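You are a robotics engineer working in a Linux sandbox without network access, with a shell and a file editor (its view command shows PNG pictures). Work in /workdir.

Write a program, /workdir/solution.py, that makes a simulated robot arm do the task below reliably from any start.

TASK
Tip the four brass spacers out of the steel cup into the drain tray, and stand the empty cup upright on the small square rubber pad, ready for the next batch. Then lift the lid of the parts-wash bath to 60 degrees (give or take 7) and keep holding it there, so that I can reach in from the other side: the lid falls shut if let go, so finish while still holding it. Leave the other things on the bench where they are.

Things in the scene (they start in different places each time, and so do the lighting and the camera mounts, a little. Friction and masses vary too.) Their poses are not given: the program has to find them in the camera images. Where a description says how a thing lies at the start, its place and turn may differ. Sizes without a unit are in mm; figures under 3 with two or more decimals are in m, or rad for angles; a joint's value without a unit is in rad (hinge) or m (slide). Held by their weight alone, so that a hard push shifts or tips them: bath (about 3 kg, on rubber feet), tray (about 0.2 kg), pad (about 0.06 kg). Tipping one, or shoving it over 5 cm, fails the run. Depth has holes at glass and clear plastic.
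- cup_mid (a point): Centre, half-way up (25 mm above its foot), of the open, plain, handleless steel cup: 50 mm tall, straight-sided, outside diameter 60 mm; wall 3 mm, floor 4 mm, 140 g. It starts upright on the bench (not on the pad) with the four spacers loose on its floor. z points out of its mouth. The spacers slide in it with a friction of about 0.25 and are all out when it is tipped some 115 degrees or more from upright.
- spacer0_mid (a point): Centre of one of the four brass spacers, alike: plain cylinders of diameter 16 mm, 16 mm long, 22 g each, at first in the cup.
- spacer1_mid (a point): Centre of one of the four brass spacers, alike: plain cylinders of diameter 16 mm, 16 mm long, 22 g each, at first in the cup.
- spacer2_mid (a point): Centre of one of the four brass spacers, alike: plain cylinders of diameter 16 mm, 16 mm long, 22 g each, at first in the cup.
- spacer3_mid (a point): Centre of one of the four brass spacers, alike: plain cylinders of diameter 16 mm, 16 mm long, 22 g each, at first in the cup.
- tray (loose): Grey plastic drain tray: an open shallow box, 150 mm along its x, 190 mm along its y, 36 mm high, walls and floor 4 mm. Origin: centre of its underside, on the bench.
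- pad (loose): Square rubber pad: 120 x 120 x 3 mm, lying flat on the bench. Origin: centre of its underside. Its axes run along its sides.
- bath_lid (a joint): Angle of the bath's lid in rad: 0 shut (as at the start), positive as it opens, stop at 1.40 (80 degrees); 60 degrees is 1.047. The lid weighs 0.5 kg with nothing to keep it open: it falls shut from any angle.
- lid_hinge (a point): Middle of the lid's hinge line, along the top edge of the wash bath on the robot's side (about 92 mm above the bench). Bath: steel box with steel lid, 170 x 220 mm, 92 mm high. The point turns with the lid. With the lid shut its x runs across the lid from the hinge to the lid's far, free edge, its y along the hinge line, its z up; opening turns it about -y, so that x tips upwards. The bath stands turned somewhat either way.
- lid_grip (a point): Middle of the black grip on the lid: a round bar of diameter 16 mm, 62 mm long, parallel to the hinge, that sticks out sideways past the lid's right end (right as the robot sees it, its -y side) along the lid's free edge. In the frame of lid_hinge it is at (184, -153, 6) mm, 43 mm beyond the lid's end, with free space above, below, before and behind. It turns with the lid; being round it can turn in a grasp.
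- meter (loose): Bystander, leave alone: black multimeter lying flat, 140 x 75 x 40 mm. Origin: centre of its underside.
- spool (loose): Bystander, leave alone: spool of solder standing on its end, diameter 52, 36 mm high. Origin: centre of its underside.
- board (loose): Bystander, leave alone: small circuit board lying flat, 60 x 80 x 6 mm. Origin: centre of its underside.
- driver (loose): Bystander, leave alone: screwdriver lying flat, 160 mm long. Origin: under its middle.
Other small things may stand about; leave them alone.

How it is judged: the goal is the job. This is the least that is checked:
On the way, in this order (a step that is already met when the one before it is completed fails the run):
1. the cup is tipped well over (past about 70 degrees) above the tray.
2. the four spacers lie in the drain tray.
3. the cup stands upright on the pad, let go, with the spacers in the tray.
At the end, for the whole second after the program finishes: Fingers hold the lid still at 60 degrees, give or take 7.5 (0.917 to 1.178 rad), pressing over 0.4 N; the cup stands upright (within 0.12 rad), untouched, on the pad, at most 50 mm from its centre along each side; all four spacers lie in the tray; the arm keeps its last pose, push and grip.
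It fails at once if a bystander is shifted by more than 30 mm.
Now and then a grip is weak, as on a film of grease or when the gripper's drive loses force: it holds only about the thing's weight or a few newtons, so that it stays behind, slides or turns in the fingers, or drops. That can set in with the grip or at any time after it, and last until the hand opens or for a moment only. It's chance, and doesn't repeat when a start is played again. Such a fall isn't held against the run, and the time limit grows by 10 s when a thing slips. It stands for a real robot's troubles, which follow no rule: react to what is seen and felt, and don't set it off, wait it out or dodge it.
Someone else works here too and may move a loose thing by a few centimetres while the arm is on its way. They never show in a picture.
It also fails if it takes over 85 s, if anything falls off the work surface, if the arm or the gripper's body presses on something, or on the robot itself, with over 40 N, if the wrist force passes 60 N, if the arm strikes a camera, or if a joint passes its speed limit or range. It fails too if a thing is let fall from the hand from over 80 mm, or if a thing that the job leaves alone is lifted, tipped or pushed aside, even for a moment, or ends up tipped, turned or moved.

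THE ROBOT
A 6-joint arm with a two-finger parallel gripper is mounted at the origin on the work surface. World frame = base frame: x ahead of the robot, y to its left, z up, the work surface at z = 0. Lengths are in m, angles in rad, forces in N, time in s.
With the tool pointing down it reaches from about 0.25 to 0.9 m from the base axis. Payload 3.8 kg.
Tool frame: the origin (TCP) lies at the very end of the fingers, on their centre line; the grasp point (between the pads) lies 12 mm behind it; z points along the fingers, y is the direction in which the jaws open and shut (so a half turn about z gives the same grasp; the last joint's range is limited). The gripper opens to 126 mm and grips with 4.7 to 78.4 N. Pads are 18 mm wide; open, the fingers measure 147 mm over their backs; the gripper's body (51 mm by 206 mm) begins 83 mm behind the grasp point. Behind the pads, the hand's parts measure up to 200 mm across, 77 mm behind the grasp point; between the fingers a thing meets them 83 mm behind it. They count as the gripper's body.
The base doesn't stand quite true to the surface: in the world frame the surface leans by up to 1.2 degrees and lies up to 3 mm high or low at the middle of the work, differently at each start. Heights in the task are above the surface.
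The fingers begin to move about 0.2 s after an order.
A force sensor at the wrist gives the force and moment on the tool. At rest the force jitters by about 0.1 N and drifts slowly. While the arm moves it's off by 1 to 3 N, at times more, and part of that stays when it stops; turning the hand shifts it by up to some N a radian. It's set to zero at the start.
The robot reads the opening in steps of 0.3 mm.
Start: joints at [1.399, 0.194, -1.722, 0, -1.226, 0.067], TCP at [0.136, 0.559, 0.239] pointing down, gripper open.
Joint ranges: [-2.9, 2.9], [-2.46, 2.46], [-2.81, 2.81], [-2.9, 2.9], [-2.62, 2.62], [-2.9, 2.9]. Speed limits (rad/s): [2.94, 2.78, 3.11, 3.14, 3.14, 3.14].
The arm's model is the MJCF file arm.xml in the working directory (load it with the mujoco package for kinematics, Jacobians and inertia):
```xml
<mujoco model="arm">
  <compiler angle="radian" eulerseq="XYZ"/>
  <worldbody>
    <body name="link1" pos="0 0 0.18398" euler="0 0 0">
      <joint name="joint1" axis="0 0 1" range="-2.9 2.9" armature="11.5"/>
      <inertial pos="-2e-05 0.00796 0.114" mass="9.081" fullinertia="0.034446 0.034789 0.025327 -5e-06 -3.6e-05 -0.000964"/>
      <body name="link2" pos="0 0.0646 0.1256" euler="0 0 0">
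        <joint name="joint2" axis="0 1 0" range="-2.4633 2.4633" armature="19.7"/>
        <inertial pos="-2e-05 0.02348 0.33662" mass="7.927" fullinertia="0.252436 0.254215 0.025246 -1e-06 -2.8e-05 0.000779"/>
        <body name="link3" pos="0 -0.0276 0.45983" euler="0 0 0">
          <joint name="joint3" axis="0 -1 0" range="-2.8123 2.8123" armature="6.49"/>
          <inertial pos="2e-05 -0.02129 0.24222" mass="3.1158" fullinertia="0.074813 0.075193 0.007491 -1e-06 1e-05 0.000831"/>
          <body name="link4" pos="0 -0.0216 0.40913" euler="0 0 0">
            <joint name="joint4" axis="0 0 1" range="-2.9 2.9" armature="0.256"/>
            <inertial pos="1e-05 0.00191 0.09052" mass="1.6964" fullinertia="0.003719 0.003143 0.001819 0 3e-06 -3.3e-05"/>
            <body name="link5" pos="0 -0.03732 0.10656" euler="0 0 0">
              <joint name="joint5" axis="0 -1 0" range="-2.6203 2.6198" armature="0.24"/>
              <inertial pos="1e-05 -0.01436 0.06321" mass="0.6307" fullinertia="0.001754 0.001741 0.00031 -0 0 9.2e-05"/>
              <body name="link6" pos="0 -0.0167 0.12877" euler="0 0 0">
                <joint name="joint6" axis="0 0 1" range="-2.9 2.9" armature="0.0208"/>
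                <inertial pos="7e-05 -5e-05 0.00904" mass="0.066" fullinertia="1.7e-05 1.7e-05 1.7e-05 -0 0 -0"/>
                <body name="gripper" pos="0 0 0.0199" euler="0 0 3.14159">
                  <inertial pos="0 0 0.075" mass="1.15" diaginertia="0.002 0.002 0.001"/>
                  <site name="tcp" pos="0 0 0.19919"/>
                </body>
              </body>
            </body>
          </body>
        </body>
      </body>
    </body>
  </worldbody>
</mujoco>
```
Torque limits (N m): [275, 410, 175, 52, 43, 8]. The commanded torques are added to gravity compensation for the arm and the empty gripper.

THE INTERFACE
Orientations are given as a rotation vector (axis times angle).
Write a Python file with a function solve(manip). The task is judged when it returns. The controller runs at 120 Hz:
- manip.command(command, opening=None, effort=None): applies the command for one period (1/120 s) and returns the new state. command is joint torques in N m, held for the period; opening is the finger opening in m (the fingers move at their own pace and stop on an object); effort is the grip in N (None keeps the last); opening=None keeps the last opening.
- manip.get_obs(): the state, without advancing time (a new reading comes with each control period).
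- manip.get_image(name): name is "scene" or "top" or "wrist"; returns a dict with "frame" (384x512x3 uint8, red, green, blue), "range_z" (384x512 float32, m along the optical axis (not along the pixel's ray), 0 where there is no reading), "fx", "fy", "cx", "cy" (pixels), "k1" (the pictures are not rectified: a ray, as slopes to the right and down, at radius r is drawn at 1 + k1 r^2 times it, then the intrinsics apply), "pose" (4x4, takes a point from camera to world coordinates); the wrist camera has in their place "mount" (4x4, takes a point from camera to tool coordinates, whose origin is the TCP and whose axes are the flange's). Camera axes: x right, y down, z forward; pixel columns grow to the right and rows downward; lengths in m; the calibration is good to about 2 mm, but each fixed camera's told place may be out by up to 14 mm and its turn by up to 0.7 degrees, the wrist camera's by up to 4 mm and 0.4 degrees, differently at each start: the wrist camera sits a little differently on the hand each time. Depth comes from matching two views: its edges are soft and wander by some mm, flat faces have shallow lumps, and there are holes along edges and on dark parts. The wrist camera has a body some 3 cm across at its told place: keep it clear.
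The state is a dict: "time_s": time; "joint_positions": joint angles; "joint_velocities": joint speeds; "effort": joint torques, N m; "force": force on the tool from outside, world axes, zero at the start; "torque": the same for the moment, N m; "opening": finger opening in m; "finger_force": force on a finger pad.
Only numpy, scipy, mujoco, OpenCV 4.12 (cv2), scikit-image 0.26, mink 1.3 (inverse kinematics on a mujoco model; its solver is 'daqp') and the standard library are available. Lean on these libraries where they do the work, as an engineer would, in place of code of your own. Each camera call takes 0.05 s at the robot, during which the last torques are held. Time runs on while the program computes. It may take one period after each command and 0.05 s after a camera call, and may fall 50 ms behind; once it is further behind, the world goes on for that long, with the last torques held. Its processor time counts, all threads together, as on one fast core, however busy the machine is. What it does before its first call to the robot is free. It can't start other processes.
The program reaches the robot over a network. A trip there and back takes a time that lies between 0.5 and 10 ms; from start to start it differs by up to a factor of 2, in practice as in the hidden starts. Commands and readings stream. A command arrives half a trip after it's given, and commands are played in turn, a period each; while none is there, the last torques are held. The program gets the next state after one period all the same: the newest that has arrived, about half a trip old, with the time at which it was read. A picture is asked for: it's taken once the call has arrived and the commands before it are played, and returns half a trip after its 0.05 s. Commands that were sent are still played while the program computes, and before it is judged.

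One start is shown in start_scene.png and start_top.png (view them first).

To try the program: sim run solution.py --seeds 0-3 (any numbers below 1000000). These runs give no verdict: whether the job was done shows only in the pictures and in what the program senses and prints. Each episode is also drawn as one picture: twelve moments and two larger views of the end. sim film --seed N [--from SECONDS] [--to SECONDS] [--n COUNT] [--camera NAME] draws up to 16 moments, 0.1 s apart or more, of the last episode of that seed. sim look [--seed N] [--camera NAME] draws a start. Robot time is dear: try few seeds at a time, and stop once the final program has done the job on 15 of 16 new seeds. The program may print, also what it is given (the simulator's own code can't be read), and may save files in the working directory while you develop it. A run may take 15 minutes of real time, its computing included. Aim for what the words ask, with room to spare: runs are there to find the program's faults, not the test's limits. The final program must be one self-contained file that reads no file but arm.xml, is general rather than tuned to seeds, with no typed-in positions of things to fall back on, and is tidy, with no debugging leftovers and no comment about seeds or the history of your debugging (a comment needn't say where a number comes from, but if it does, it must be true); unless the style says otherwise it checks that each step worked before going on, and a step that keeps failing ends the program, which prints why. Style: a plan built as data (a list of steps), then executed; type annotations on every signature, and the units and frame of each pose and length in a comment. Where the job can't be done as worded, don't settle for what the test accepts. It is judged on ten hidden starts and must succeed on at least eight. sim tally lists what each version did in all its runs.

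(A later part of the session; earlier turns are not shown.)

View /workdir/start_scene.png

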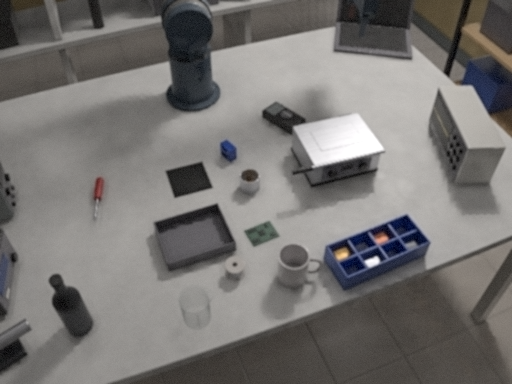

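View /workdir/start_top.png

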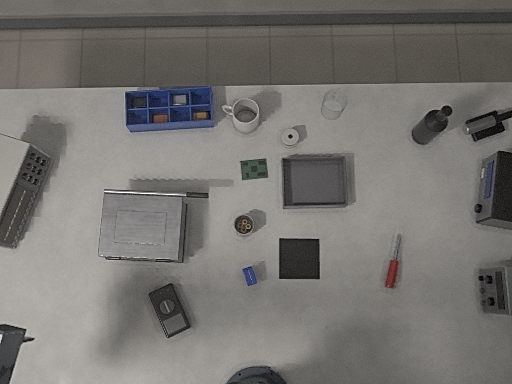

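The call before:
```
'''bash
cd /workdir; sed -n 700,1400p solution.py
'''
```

```text
    """Which points (bench frame, m) lie over the pad grown by slack (m)."""
    return box_distance(*pad.local(points)[:, :2].T, (PAD_HALF, PAD_HALF)) < slack


def lid_angle(view: View, lid: Spot) -> float:
    """The opening angle (rad) of the raised lid, from points on its top face."""
    x, y, z = (lid.local(view.points[view.solid]) - [-BAR[0] / 2, 0, HINGE_HEIGHT]).T
    radius = np.hypot(x, z)
    face = (np.abs(y) < LID_HALF - 0.01) & (radius > 0.06) & (radius < 0.165) & (z > 0.02)
    if face.sum() < 200:
        raise Setback("the lid is not seen to be open")
    return float(np.median(np.arctan2(z[face], x[face]) - np.arcsin((LID_TOP - HINGE_HEIGHT) / radius[face])))


def tray_points(tray: Spot) -> Array:
    """Points (bench frame, m) on the tray's walls."""
    x, y = np.mgrid[-0.073:0.0731:0.00365, -0.093:0.0931:0.00372]
    rim = box_distance(x, y, TRAY_HALF) > -TRAY_WALL
    return apply(tray.matrix(), np.vstack([np.c_[x[rim], y[rim], np.full(rim.sum(), z)]
                                           for z in (0.012, 0.024, TRAY_HEIGHT)]))


# ---------------------------------------------------------------- the work cell

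class Cell:
    """The robot, its cameras and what it knows of the bench (all in the bench frame, m)."""

    def __init__(self, manip: Any) -> None:
        self.manip = manip
        self.arm = Arm(manip)
        self.home = self.arm.pose  # out of the top camera's way
        self.top_camera = np.eye(4)  # camera frame to bench frame
        self.clutter = np.empty((0, 3))  # points on everything but the cup, the spacers and the tray
        self.obstacles = cKDTree(self.clutter)  # the same with the tray
        self.bare = np.empty((0, 3))  # places with room to put the cup down
        self.other_brass = np.empty((0, 3))  # points on brass-coloured things that are not spacers
        self.lid = self.tray = self.pad = Spot(np.nan, np.nan, np.nan)
        self.cup = Cup(np.full(3, np.nan), UP)  # where it was last seen or felt
        self.held: Cup | None = None  # the cup in the hand frame, while it is gripped
        self.firm = False  # whether the present grip has been sound so far
        self.handled = False  # whether the cup has been gripped yet
        self.tipped = False  # whether the cup has been tipped over the tray
        self.empty = False  # whether the cup is empty

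    # ---- looking

    def wrist_view(self) -> View:
        """A wrist picture without the hand."""
        image = self.manip.get_image("wrist")
        self.arm.state = self.manip.get_obs()
        hand = self.arm.hand()
        view = make_view(image, hand @ rigid(np.eye(3), GRASP_DEPTH * UP) @ image["mount"], 0.1)
        x, y, z = apply(np.linalg.inv(hand), view.points).T
        finger = (np.abs(x) < 0.018) & (z < 0.02) & (np.abs(y) > self.arm.state["opening"] / 2 - 0.008)
        return view.select(~finger & (z > -0.045))

    def top_view(self) -> View:
        """A picture from the top camera."""
        return make_view(self.manip.get_image("top"), self.top_camera, 0.0)

    def look_at(self, place: Array, distance: float, tilt: float = 0.0, yaws: Iterable[float] = ()) -> View:
        """Aim the wrist camera at a point from distance (m), with the hand at tilt and at one of yaws."""
        options = []
        for yaw in list(yaws) or azimuth(place) + TURNS[1::2]:
            pose = Pose(0.0, 0.0, 0.0, unwrap(yaw, place), tilt)
            aim = apply(pose.matrix(), CAMERA + distance * np.array([-0.1, 0.0, 1.0]))
            options.append(Option([Pose(*(place - aim), *pose[3:])], FULL_OPEN,
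                                  0.003 * abs(pose.yaw - self.arm.pose.yaw) + 0.002 * abs(pose.yaw - azimuth(place))))
        self.travel(self.choose(options).stops[0])
        return self.wrist_view()

    def set_tray(self, tray: Spot) -> None:
        """Note where the tray stands, also as an obstacle."""
        self.tray = tray
        self.obstacles = cKDTree(np.vstack([self.clutter, tray_points(tray)]))

    def track(self, outline: Outline, last: Spot, views: Iterable[View]) -> Spot:
        """Where a loose thing is now, from the view that shows it best; where it was if none shows it."""
        found = [find(view.select(~self.cup.holds(view.points, 0.015)), outline, last, 0.056) for view in views]
        return max([(last, outline.least), *found], key=lambda fit: fit[1] - 2 * math.dist(fit[0][:2], last[:2]))[0]

    def cup_points(self, view: View) -> View:
        """The part of a view that may be the cup: solid, off the bench, and no other known thing."""
        view = view.select(view.solid & (view.points[:, 2] > 0.01) & ~view.brass())
        return view.select(self.obstacles.query(view.points, distance_upper_bound=0.012)[0] > 0.009)

    def see_cup(self, view: View, reach: float, any_pose: bool = False) -> None:
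        """Find the free cup within reach (m) of where it was, posed as it was unless any_pose."""
        view = largest_clump(self.cup_points(view.near(self.cup.centre, reach + CUP_RADIUS)))
        guesses = [self.cup]
        if len(view.points):
            others = cup_guesses(view.points)
            guesses += others if any_pose else [Cup(np.r_[others[0].centre[:2], self.cup.centre[2]], self.cup.axis)]
        cup, share = fit_cup(view, guesses)
        rest = cup.extent() + self.support(cup.centre)
        if share < 0.75 or cup.centre[2] < rest - 0.012:
            raise Setback("the cup is not where it was expected")
        propped = np.percentile(view.points[cup.holds(view.points, 0.004), 2], 99) - cup.extent()
        self.cup = Cup(np.r_[cup.centre[:2], propped if propped > rest + 0.006 else rest], cup.axis)

    def support(self, point: Array) -> float:
        """Height (m) of the surface under a point: the tray's floor, the pad or the bench."""
        return TRAY_WALL * in_tray(self.tray, point[None])[0] or PAD_HEIGHT * on_pad(self.pad, point[None])[0]

    def measure_grip(self) -> View:
        """Measure the held cup's pose; returns the view that showed it."""
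        view, hand = self.wrist_view(), self.arm.hand()
        expected = self.held.moved(hand)
        near = self.cup_points(view.select(np.linalg.norm(view.points - expected.centre, axis=1) < 0.065))
        cup, share = fit_cup(near, [expected])
        if share < 0.85:
            turned = [Cup(expected.centre, Rotation.from_rotvec(angle * hand[:3, 1]).apply(expected.axis))
                      for angle in np.radians([-120, -80, -40, 0, 40, 80, 120])]
            cup, share = fit_cup(near, turned)
        if share < 0.6:
            raise Setback("the cup is not seen in the hand")
        self.cup, self.held = cup, cup.moved(np.linalg.inv(hand))
        return view

    def check_grip(self) -> View:
        """Make sure that the cup has not slid or turned much since it was last measured."""
        before = self.held
        view = self.measure_grip()
        if np.linalg.norm(self.held.centre - before.centre) > 0.009 or self.held.axis @ before.axis < np.cos(0.17):
            raise Setback("the cup moved in the fingers")
        return view

    def strays(self, view: View) -> Array:
        """Centres (m) of spacers that are neither in the tray nor in the cup."""
        spacers = find_spacers(view.select(~self.cup.holds(view.points, 0.006)), (0.0, 0.0), REACH)
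        free = (self.obstacles.query(spacers)[0] > 0.005) & (cKDTree(self.other_brass).query(spacers)[0] > 0.035)
        return spacers[free & ~in_tray(self.tray, spacers, 0.004) & ~self.cup.holds(spacers, 0.004)]

    def count_in_tray(self, view: View) -> int:
        """How many spacers the view shows in the tray."""
        spacers = find_spacers(view, self.tray, 0.13)
        return int(np.sum(in_tray(self.tray, spacers) & ~self.cup.holds(spacers, 0.0)))

    def brass_in_cup(self, view: View) -> bool:
        """Whether the view shows a spacer inside the cup."""
        inside = view.select(self.cup.holds(view.points, -0.001))
        return bool(inside.brass().sum() > 0.03 * len(inside.points) + 3)

    # ---- moving

    def gap(self, spheres: Array, off_bench: Array | bool = True) -> float:
        """The least gap (m, up to AMPLE) from spheres (x, y, z, radius) to things, and to the bench where asked."""
        distance = self.obstacles.query(spheres[..., :3], distance_upper_bound=0.09)[0]
        distance = np.where(off_bench, np.minimum(distance, spheres[..., 2]), distance)
        return min(AMPLE, float((distance - spheres[..., 3]).min()))

    def hand_gap(self, poses: Sequence[Pose], opening: float, with_cup: bool = False) -> float:
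        """The least gap (m) of the hand at poses, with the fingers at opening (m) and perhaps the cup in them."""
        spheres = hand_spheres(round(opening, 3))
        if with_cup:
            spheres = np.vstack([spheres, [0, 0, 0, np.hypot(CUP_RADIUS, CUP_HALF)]])
        placed = np.array([np.c_[apply(pose.matrix(), spheres[:, :3]), spheres[:, 3]] for pose in poses])
        return self.gap(placed, spheres[:, 2] < -0.04)

    def wrist_gap(self, poses: Sequence[Pose], slack: Array | float = 0.0) -> float:
        """The wrist's least gap (m) along poses; -inf unless the arm can follow them with slack (rad) to spare."""
        lead = between(self.arm.pose, poses[0], 0.06)[:-1]
        path = self.arm.joint_path([*lead, *poses], self.arm.joints)
        if path is None or np.any(np.abs(path[len(lead):]) > JOINT_BOUNDS - slack):
            return -np.inf
        return self.gap(np.array([self.arm.wrist_spheres(joints) for joints in path[len(lead):]]))

    def choose(self, options: Iterable[Option], with_cup: bool = False) -> Option:
        """The reachable option with the most room for its cost, counting the way down to its first stop."""
        rated = [(min(self.hand_gap(through(option.stops, 0.05), option.opening),
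                      self.hand_gap([option.stops[0].raised(rise) for rise in (0.0, 0.04, 0.08)],
                                    option.opening, with_cup)), option) for option in options]

        def merit(gap: float, option: Option) -> float:
            return gap - 3 * max(0.008 - gap, 0.0) - option.cost if gap > 0.0 else -np.inf

        best, best_merit = None, -np.inf
        for gap, option in sorted(rated, key=lambda item: -merit(*item)):
            if merit(gap, option) > best_merit:
                gap = min(gap, self.wrist_gap(through(option.stops, 0.05), JOINT_SLACK) - 0.005)
                if merit(gap, option) > best_merit:
                    best, best_merit = option, merit(gap, option)
        if best is None:
            raise Setback("there is no room for the hand")
        return best

    def grip_fault(self) -> str:
        """What the fingers feel to be wrong with their grip on the cup; empty if nothing."""
        if self.held is None:
            return ""
        if abs(self.arm.state["opening"] - 2 * CUP_RADIUS) > 0.009:
            return "the cup slipped out of the fingers"
        return "the grip went weak" if self.firm and self.arm.state["finger_force"] < 0.8 * CUP_GRIP else ""

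    def move(self, goal: Pose, speed: float = 0.6) -> None:
        """Move straight to goal at up to speed (m/s), expecting to touch nothing and to keep a held cup."""
        faults = []

        def failing() -> bool:
            if fault := self.grip_fault():
                faults.append(fault)
                self.arm.effort = FULL_GRIP
            return bool(fault)

        arrived = np.allclose(goal, self.arm.pose, atol=5e-4) or self.arm.line(goal, speed=speed, stop=failing)
        if self.held is not None:
            self.cup = self.held.moved(self.arm.hand())
        if not arrived:
            raise Setback(faults[0] if faults else "the hand met something")

    def travel(self, goal: Pose, lowest: float | None = None) -> None:
        """Go to goal: up, across at the first clear height from lowest (m, bench frame) upwards, and down.

        An empty hand that cannot go straight across points down on the way.
        """
        start, carrying = self.arm.pose, self.held is not None
        opening, margin = (2 * CUP_RADIUS, MARGIN) if carrying else (FULL_OPEN, 2 * MARGIN)
        lowest = lowest or (2 * CUP_HALF if carrying else TRAVEL_HEIGHT)
        for detour in (False,) if carrying else (False, True):
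            for height in np.arange(lowest, 0.35, 0.015):
                first, last = (pose._replace(z=max(pose.z, height)) for pose in (start, goal))
                stops = [first, first._replace(tilt=0.0), last._replace(tilt=0.0), last] if detour else [first, last]
                way = through(stops, 0.025)
                if self.hand_gap(way, opening, carrying) > margin and self.wrist_gap(way) > MARGIN:
                    for stop in (*stops, goal):
                        self.move(stop)
                    return
        raise Setback("there is no clear way")

    def withdraw(self) -> None:
        """Rise clear of the bench, backing out first if something overhangs the hand."""
        pose, opening = self.arm.pose, self.arm.opening
        above, aside = (self.hand_gap(between(start.raised(0.025), start.raised(0.07)), opening)
                        for start in (pose, pose.backed_off()))
        if above < min(aside, MARGIN):
            self.move(pose.backed_off(), 0.25)
        self.move(self.arm.pose._replace(z=pose.z + 0.07), 0.25)

    # ---- handling the cup

    def grip_cup(self, options: Iterable[Option]) -> None:
        """Close in on the cup by the best of (hover, grasp) options, looking as it goes; grip and lift."""
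        arm = self.arm
        (hover, grasp), arm.opening, _ = self.choose(options, with_cup=True)
        self.travel(hover)
        self.set_tray(self.track(TRAY, self.tray, [self.top_view()]))
        for reach in (0.06, 0.035):
            before = self.cup.centre
            self.see_cup(self.wrist_view(), reach)
            shift = self.cup.centre - before
            hover, grasp = hover.shifted(shift), grasp.shifted(shift)
            if self.hand_gap(between(hover, grasp), arm.opening) < -0.002:
                raise Setback("the way to the cup is no longer clear")
            if np.linalg.norm(shift) > 0.003:
                self.move(arm.pose.shifted(shift), 0.15)
            if np.linalg.norm(np.subtract(grasp, arm.pose)) > 0.002:
                self.move(grasp, 0.13)
        if abs(arm.set_fingers(0.0, CUP_GRIP) - 2 * CUP_RADIUS) > 0.005:
            raise Setback("the fingers did not close on the cup")
        self.held, self.firm, self.handled = self.cup.moved(np.linalg.inv(arm.hand())), True, True
        self.move(grasp.raised(0.02), 0.12)
        self.check_grip()
        self.move(hover._replace(z=arm.pose.z), 0.2)

    def holding_pose(self, centre: Array, yaw: float, lean: float) -> Pose:
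        """The hand pose that puts the held cup's centre there (m), leaning by lean (rad) towards yaw."""
        tilt = lean - np.arctan2(self.held.axis[0], -self.held.axis[2])
< truncated lines 268-349 >
... np.median(offsets, axis=0)
    cell.top_camera = rigid(np.eye(3), shift) @ level @ image["pose"]
    at_bath = np.hypot(*(cell.clutter[:, :2] - lid[:2]).T) < 0.23
    cell.clutter = with_overhang(cell.clutter + np.where(at_bath[:, None], offsets[0], shift), cell.lid)
    cell.set_tray(cell.tray)
    cell.other_brass = others.points[others.brass()] + shift
    cell.bare = np.vstack([bare_places(np.vstack([cell.clutter, marks + shift])), cell.cup.centre * [1, 1, 0]])


def free_hand(cell: Cell) -> None:
    """After a setback: put the cup down if it is still in the hand, and open the fingers."""
    arm = cell.arm
    cell.firm = False
    if cell.held is not None and not cell.grip_fault():
        with suppress(Setback):  # a cup that is felt but not seen is taken to be where it was
            cell.measure_grip()
    if cell.held is not None and not cell.grip_fault() and np.linalg.norm(cell.held.centre) < 0.04:
        floor = cell.support(cell.cup.centre)
        if cell.cup.lean() < 0.3 and cell.cup.centre[2] - cell.cup.extent() < floor + 0.012:
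            cell.set_down(arm.pose.raised(floor + cell.cup.extent() - cell.cup.centre[2]))
        else:
            if floor == TRAY_WALL:
                cell.move(arm.pose._replace(z=max(arm.pose.z, POUR_HEIGHT)), 0.15)
                cell.move(arm.pose._replace(tilt=cell.resting_pose(np.zeros(3), arm.pose.yaw, 0.0).tilt))
            cell.park(0.0)
    cell.held = None
    if arm.opening < NARROW_OPEN:
        arm.set_fingers(NARROW_OPEN)


def locate_cup(cell: Cell) -> View:
    """Find the free cup however it lies; returns the wrist view that showed it."""
    arm = cell.arm
    if arm.pose.z < 0.08:
        cell.withdraw()
    arm.opening = FULL_OPEN
    view = cell.look_at(cell.cup.centre * [1, 1, 0] + CUP_HALF * UP, 0.32, 0.35)
    cell.set_tray(cell.track(TRAY, cell.tray, [top := cell.top_view(), view]))
    try:
        cell.see_cup(view, 0.14, any_pose=cell.handled)
    except Setback:
        top = top.near(cell.cup.centre, 0.45)
        clump = largest_clump(cell.cup_points(top._replace(solid=top.points[:, 2] < 0.065)))
        if len(clump.points):
            cell.cup = Cup(np.median(clump.points, axis=0), UP)
        raise
    if abs(cell.cup.axis[2]) < 0.7:  # which end is open shows only from along its axis
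        yaws = [azimuth(cell.cup.axis) + end + off for end in (0, np.pi) for off in (-0.5, 0, 0.5)]
        view = cell.look_at(cell.cup.centre, 0.28, 0.35, yaws)
        cell.see_cup(view, 0.06, any_pose=True)
    return view


def turn_cup(cell: Cell) -> None:
    """Pick up a fallen cup and put it down upright, or failing that on its side where it can be reached."""
    cup = cell.cup
    upturned = cup.lean() > np.radians(165)
    yaws = azimuth(cup.centre) + TURNS if upturned else azimuth(cup.axis) + np.array([0.0, np.pi])
    options = []
    for yaw in yaws:
        for tilt in np.radians(np.arange(-50, 51, 10)):
            from_mouth = abs((tilt - cup.lean_towards(yaw) + np.pi) % (2 * np.pi) - np.pi)
            cost = 0.0 if from_mouth < np.radians(66) else 0.02 if from_mouth < np.radians(146) else 0.05
            for rise in (0.0, 0.006, 0.012, 0.018) if abs(tilt) < 0.2 else (0.0, 0.006, 0.012):
                grasp = Pose(*(cup.centre + rise * UP), unwrap(yaw, cup.centre), tilt)
                options.append(Option([grasp.raised(0.06), grasp], 0.078, cost + 0.5 * rise + 0.002 * from_mouth))
    cell.grip_cup(options)
    from_mouth = np.arctan2(cell.held.axis[0], -cell.held.axis[2])
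    cell.move(cell.arm.pose._replace(z=max(cell.arm.pose.z, POUR_HEIGHT)), 0.2)
    cell.park(0.0 if abs(from_mouth) < np.radians(80) else np.sign(from_mouth) * np.pi / 2)


def fetch_spacer(cell: Cell, strays: Array) -> View:
    """Put the first of the spilt spacers in the tray, or in the cup if that is still to be tipped or is on the pad.

    Returns the wrist view of the place where it lay, less that spacer.
    """
    arm, place = cell.arm, strays[0]
    others = strays[np.linalg.norm(strays - place, axis=1) > 0.012]
    neighbours = np.vstack([others, cell.cup.centre])
    radii = np.r_[np.full(len(others), 0.011), 0.04]
    options = []
    for turn in TURNS:
        grasp = Pose(*place[:2], cell.support(place) + GRASP_DEPTH + 0.003, azimuth(place) + turn, 0.0)
        fingers = apply(grasp.matrix(), np.array([[0, -0.024, 0], [0, 0.024, 0]]))
        room = (np.linalg.norm(fingers[:, None] - neighbours, axis=2) - radii - 0.01).min()
        cost = 0.003 * abs(grasp.yaw - arm.pose.yaw) - min(room, 0.01)
        options.append(Option([grasp._replace(z=SPACER_HEIGHT), grasp], SPACER_OPEN, cost))
    (hover, grasp), arm.opening, _ = cell.choose(options)
    cell.travel(hover, SPACER_HEIGHT if arm.pose.tilt == 0.0 else None)
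    view = cell.wrist_view()
    seen = cell.strays(view.near(place, 0.03))
    if not len(seen):
        cell.other_brass = np.vstack([cell.other_brass, place])
        return view
    place = seen[np.linalg.norm(seen - place, axis=1).argmin()]
    grasp = grasp._replace(x=place[0], y=place[1])
    cell.move(grasp.raised(0.018), 0.2)
    if not arm.line(grasp, speed=0.05, force_limit=5.0):
        cell.move(arm.pose.raised(0.002))
    if arm.set_fingers(0.0, SPACER_GRIP) < SPACER_RADIUS:
        cell.withdraw()
        raise Setback("the fingers missed a spilt spacer")
    to_tray = cell.tipped and cell.support(cell.cup.centre) == 0.0
    target = (*cell.tray[:2], 0.055) if to_tray else (*cell.cup.centre[:2], cell.cup.centre[2] + CUP_HALF + 0.018)
    cell.travel(Pose(*target, azimuth(target) + grasp.yaw - azimuth(place), 0.0), SPACER_HEIGHT)
    arm.set_fingers(SPACER_OPEN)
    cell.empty = cell.empty and to_tray
    return view.select(np.linalg.norm(view.points[:, :2] - place[:2], axis=1) > 0.014)


def ready_cup(cell: Cell) -> None:
    """See to it that the hand is free, the cup stands upright and no spacer lies about."""
    free_hand(cell)
    for _ in range(4):
        view = locate_cup(cell)
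        if cell.cup.lean() < 0.25:
            break
        turn_cup(cell)
    else:
        raise Setback("the cup cannot be stood upright")
    if not cell.handled:
        if not cell.brass_in_cup(view):
            raise Setback("no spacers are seen in what was taken for the cup")
        return
    cell.empty = not any(cell.brass_in_cup(seen) for seen in (view, cell.top_view()))
    for _ in range(2 * SPACER_COUNT):
        strays = np.vstack([cell.strays(view), cell.strays(cell.top_view())])
        if not len(strays):
            return
        view = fetch_spacer(cell, strays)
    raise Setback("spacers are still lying on the bench")


def pick_cup(cell: Cell) -> None:
    """Grip the upright cup from the side that has most room, with the hand leaning."""
    options = []
    for turn in TURNS:
        for opening, rise, cost in [(FULL_OPEN, 0.0, 0.0), (NARROW_OPEN, 0.0, 0.01), (NARROW_OPEN, 0.012, 0.02)]:
            grasp = Pose(*(cell.cup.centre + rise * UP), azimuth(cell.cup.centre) + turn, GRASP_TILT)
            cost += 0.004 * abs(abs(turn) - np.pi / 2) + 0.002 * abs(grasp.yaw - cell.arm.pose.yaw)
            options += approaches(grasp, 0.06, opening, cost)
    cell.grip_cup(options)


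def pouring_stops(cell: Cell, yaw: float, rise: float) -> list[Pose]:
    """Hand poses with the cup upright, half-way over and fully tipped away from yaw (rad).

    The cup is rise (m) above the pouring height, and short of the tray's middle so that the spacers land there.
    """
    centre = np.array([cell.tray.x, cell.tray.y, POUR_HEIGHT + rise]) + 0.022 * heading(yaw)
    return [cell.holding_pose(centre, yaw, -tip) for tip in (0.0, np.radians(65), POUR_TIP)]


def pour(cell: Cell) -> None:
    """Tip the cup low over the tray, right it again, and see that the spacers came out."""
    arm = cell.arm
    if cell.tipped and cell.empty:
        return
    cell.set_tray(cell.track(TRAY, cell.tray, [cell.top_view()]))
    yaws = azimuth(cell.tray) + np.radians([*range(-130, -49, 10), *range(50, 131, 10)])
    option = cell.choose(Option(pouring_stops(cell, yaw, rise), 2 * CUP_RADIUS, 0.8 * rise
                                + 0.003 * abs(yaw - arm.pose.yaw) + 0.008 * abs(np.cos(yaw - cell.tray.yaw)))
                         for yaw in yaws for rise in (0.0, 0.015))
    cell.travel(option.stops[0])
    yaw, rise = arm.pose.yaw, cell.cup.centre[2] - POUR_HEIGHT
    for _ in range(2):  # once upright, and once half-way over, where the camera looks down on the tray
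        cell.set_tray(cell.track(TRAY, cell.tray, [cell.check_grip(), cell.top_view()]))
        upright, half, full = pouring_stops(cell, yaw, rise)
        cell.move(half, 0.35)
    cell.tipped = True
    cell.move(full, 0.2)
    arm.dwell(0.5)
    arm.rest()
    cell.check_grip()
    cell.move(upright)
    views = [cell.check_grip(), cell.top_view()]
    if cell.brass_in_cup(views[1]):
        raise Setback("a spacer is still in the cup")
    landed = any(np.sum(view.brass() & in_tray(cell.tray, view.points) & (view.points[:, 2] < 0.03)) > 20
                 for view in views)
    if not landed or len(cell.strays(views[1])):
        raise Setback("not all the spacers are in the tray")
    cell.empty = True


def place_cup(cell: Cell) -> None:
    """Stand the cup on the middle of the pad and let go."""
    cell.pad = cell.track(PAD, cell.pad, [cell.top_view()])
    for _ in range(3):
        place = np.array([*cell.pad[:2], PAD_HEIGHT])
        hover, rest = cell.choose(cell.resting_options(place, 0.0), with_cup=True).stops
        cell.travel(hover)
        cell.pad = cell.track(PAD, cell.pad, [cell.measure_grip(), cell.top_view()])
        if np.linalg.norm(cell.pad[:2] - place[:2]) < 0.014:
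            cell.set_down(cell.resting_pose(np.array([*cell.pad[:2], PAD_HEIGHT]), rest.yaw, 0.0))
            return
    raise Setback("the pad does not stay where it is seen")


def inspect(cell: Cell) -> None:
    """With the hand clear, check the cup on the pad and the spacers in the tray."""
    view = locate_cup(cell)
    cell.pad = cell.track(PAD, cell.pad, [view, cell.top_view()])
    if cell.cup.lean() > 0.1 or not on_pad(cell.pad, cell.cup.centre[None], -CUP_RADIUS + 0.005)[0]:
        raise Setback("the cup does not stand squarely on the pad")
    for distance in (0.4, 0.32):
        view = cell.look_at(np.array([*cell.tray[:2], 0.0]), distance)
        cell.set_tray(cell.track(TRAY, cell.tray, [view]))
        if (count := cell.count_in_tray(view)) >= SPACER_COUNT:
            return
    cell.tipped = False  # whatever is missing is to be poured again
    raise Setback(f"only {count} spacers are seen in the tray")


def bar_pose(lid: Spot, angle: float) -> Pose:
    """The hand pointing down, its camera over the lid, with the bar well up the pads and the lid at angle (rad)."""
    bar = Rotation.from_euler("y", -angle).apply(BAR) + [-BAR[0] / 2, 0, HINGE_HEIGHT - 0.007]
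    return Pose(*apply(lid.matrix(), bar), lid.yaw + np.pi / 2, 0.0)


def bar_arc(lid: Spot, start: float, end: float) -> list[Pose]:
    """Hand poses on the bar as the lid goes from start to end (rad)."""
    return [bar_pose(lid, angle) for angle in np.linspace(start, end, 13)]


def holds_bar(arm: Arm) -> bool:
    """Whether the closed fingers still have the bar between them."""
    return arm.state["opening"] > 2 * BAR_RADIUS - 0.005


def grip_lid(cell: Cell) -> None:
    """Take hold of the shut lid's bar from above; a lid that is still held is shut first."""
    arm = cell.arm
    if arm.free_force is not None:
        above_hinge = arm.pose.z - bar_pose(cell.lid, 0.0).z + BAR[2]  # of the bar, m
        angle = np.arcsin(above_hinge / np.hypot(BAR[0], BAR[2])) - np.arctan2(BAR[2], BAR[0])
        if holds_bar(arm) and angle > 0.02:
            arm.follow(bar_arc(cell.lid, angle, 0.0), speed=0.13, force_limit=30.0)
        arm.release_fixed(0.05)
    view = cell.look_at(apply(cell.lid.matrix(), np.array([0.0, -0.005, LID_TOP])), 0.44,
                        yaws=[cell.lid.yaw + np.pi / 2])
    cell.lid = require(view, LID, cell.lid)
    arm.opening = 0.05
    grasp = bar_pose(cell.lid, 0.0)
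    cell.travel(grasp.raised(0.04))
    cell.move(grasp, 0.12)
    arm.grip_fixed(BAR_GRIP)
    if abs(arm.state["opening"] - 2 * BAR_RADIUS) > 0.005:
        raise Setback("the fingers did not close on the lid's bar")


def swing_lid(cell: Cell, start: float, end: float) -> float:
    """Carry the bar along its arc between two angles (rad); returns the angle at which the lid is then seen."""
    arm = cell.arm
    arrived = arm.follow(bar_arc(cell.lid, start, end), speed=0.13, force_limit=25.0, stop=lambda: not holds_bar(arm))
    arm.dwell(0.3)
    arm.rest()
    if not holds_bar(arm):
        raise Setback("the lid slipped out of the fingers")
    if not arrived:
        raise Setback("the lid resists")
    return lid_angle(cell.wrist_view(), cell.lid)


def lift_lid(cell: Cell) -> None:
    """Raise the lid, letting the bar turn in the grip, and trim its angle by what the camera sees."""
    angle = swing_lid(cell, 0.0, LID_GOAL)
    if np.radians(1.5) < abs(LID_GOAL - angle) < np.radians(10):
        angle = swing_lid(cell, LID_GOAL, 2 * LID_GOAL - angle)
    cell.arm.dwell(0.2)
    if abs(angle - LID_GOAL) > np.radians(4) or not holds_bar(cell.arm):
        raise Setback(f"the lid is not held at its goal (seen at {np.degrees(angle):.0f} degrees)")
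    print(f"holding the lid at {np.degrees(angle):.1f} degrees")


# ---------------------------------------------------------------- the plan

class Step(NamedTuple):
    """An action that checks its own result, and the step to go back to if it did not work."""
    name: str
    action: Callable[[Cell], None]
    retry_from: str
    tries: int = 4


PLAN = [
    Step("survey the bench", survey, "survey the bench", tries=2),
    Step("ready the cup", ready_cup, "ready the cup", tries=6),
    Step("pick up the cup", pick_cup, "ready the cup", tries=6),
    Step("pour", pour, "ready the cup"),
    Step("stand the cup on the pad", place_cup, "ready the cup"),
    Step("inspect", inspect, "ready the cup", tries=3),
    Step("grip the lid", grip_lid, "grip the lid"),
    Step("lift the lid", lift_lid, "grip the lid"),
]


def solve(manip: Any) -> None:
    """Execute the plan; a step that keeps failing ends the program."""
    cell = Cell(manip)
    names = [step.name for step in PLAN]
    failures: Counter[str] = Counter()
    index = 0
    while index < len(PLAN):
        step = PLAN[index]
        try:
            step.action(cell)
            index += 1
        except Setback as setback:
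            failures[step.name] += 1
            print(f"{cell.arm.state['time_s']:.1f} s, {step.name}: {setback}")
            if failures[step.name] >= step.tries:
                print(f"giving up: '{step.name}' failed {step.tries} times")
                return
            index = names.index(step.retry_from)
    print(f"done at {cell.arm.state['time_s']:.1f} s")
```

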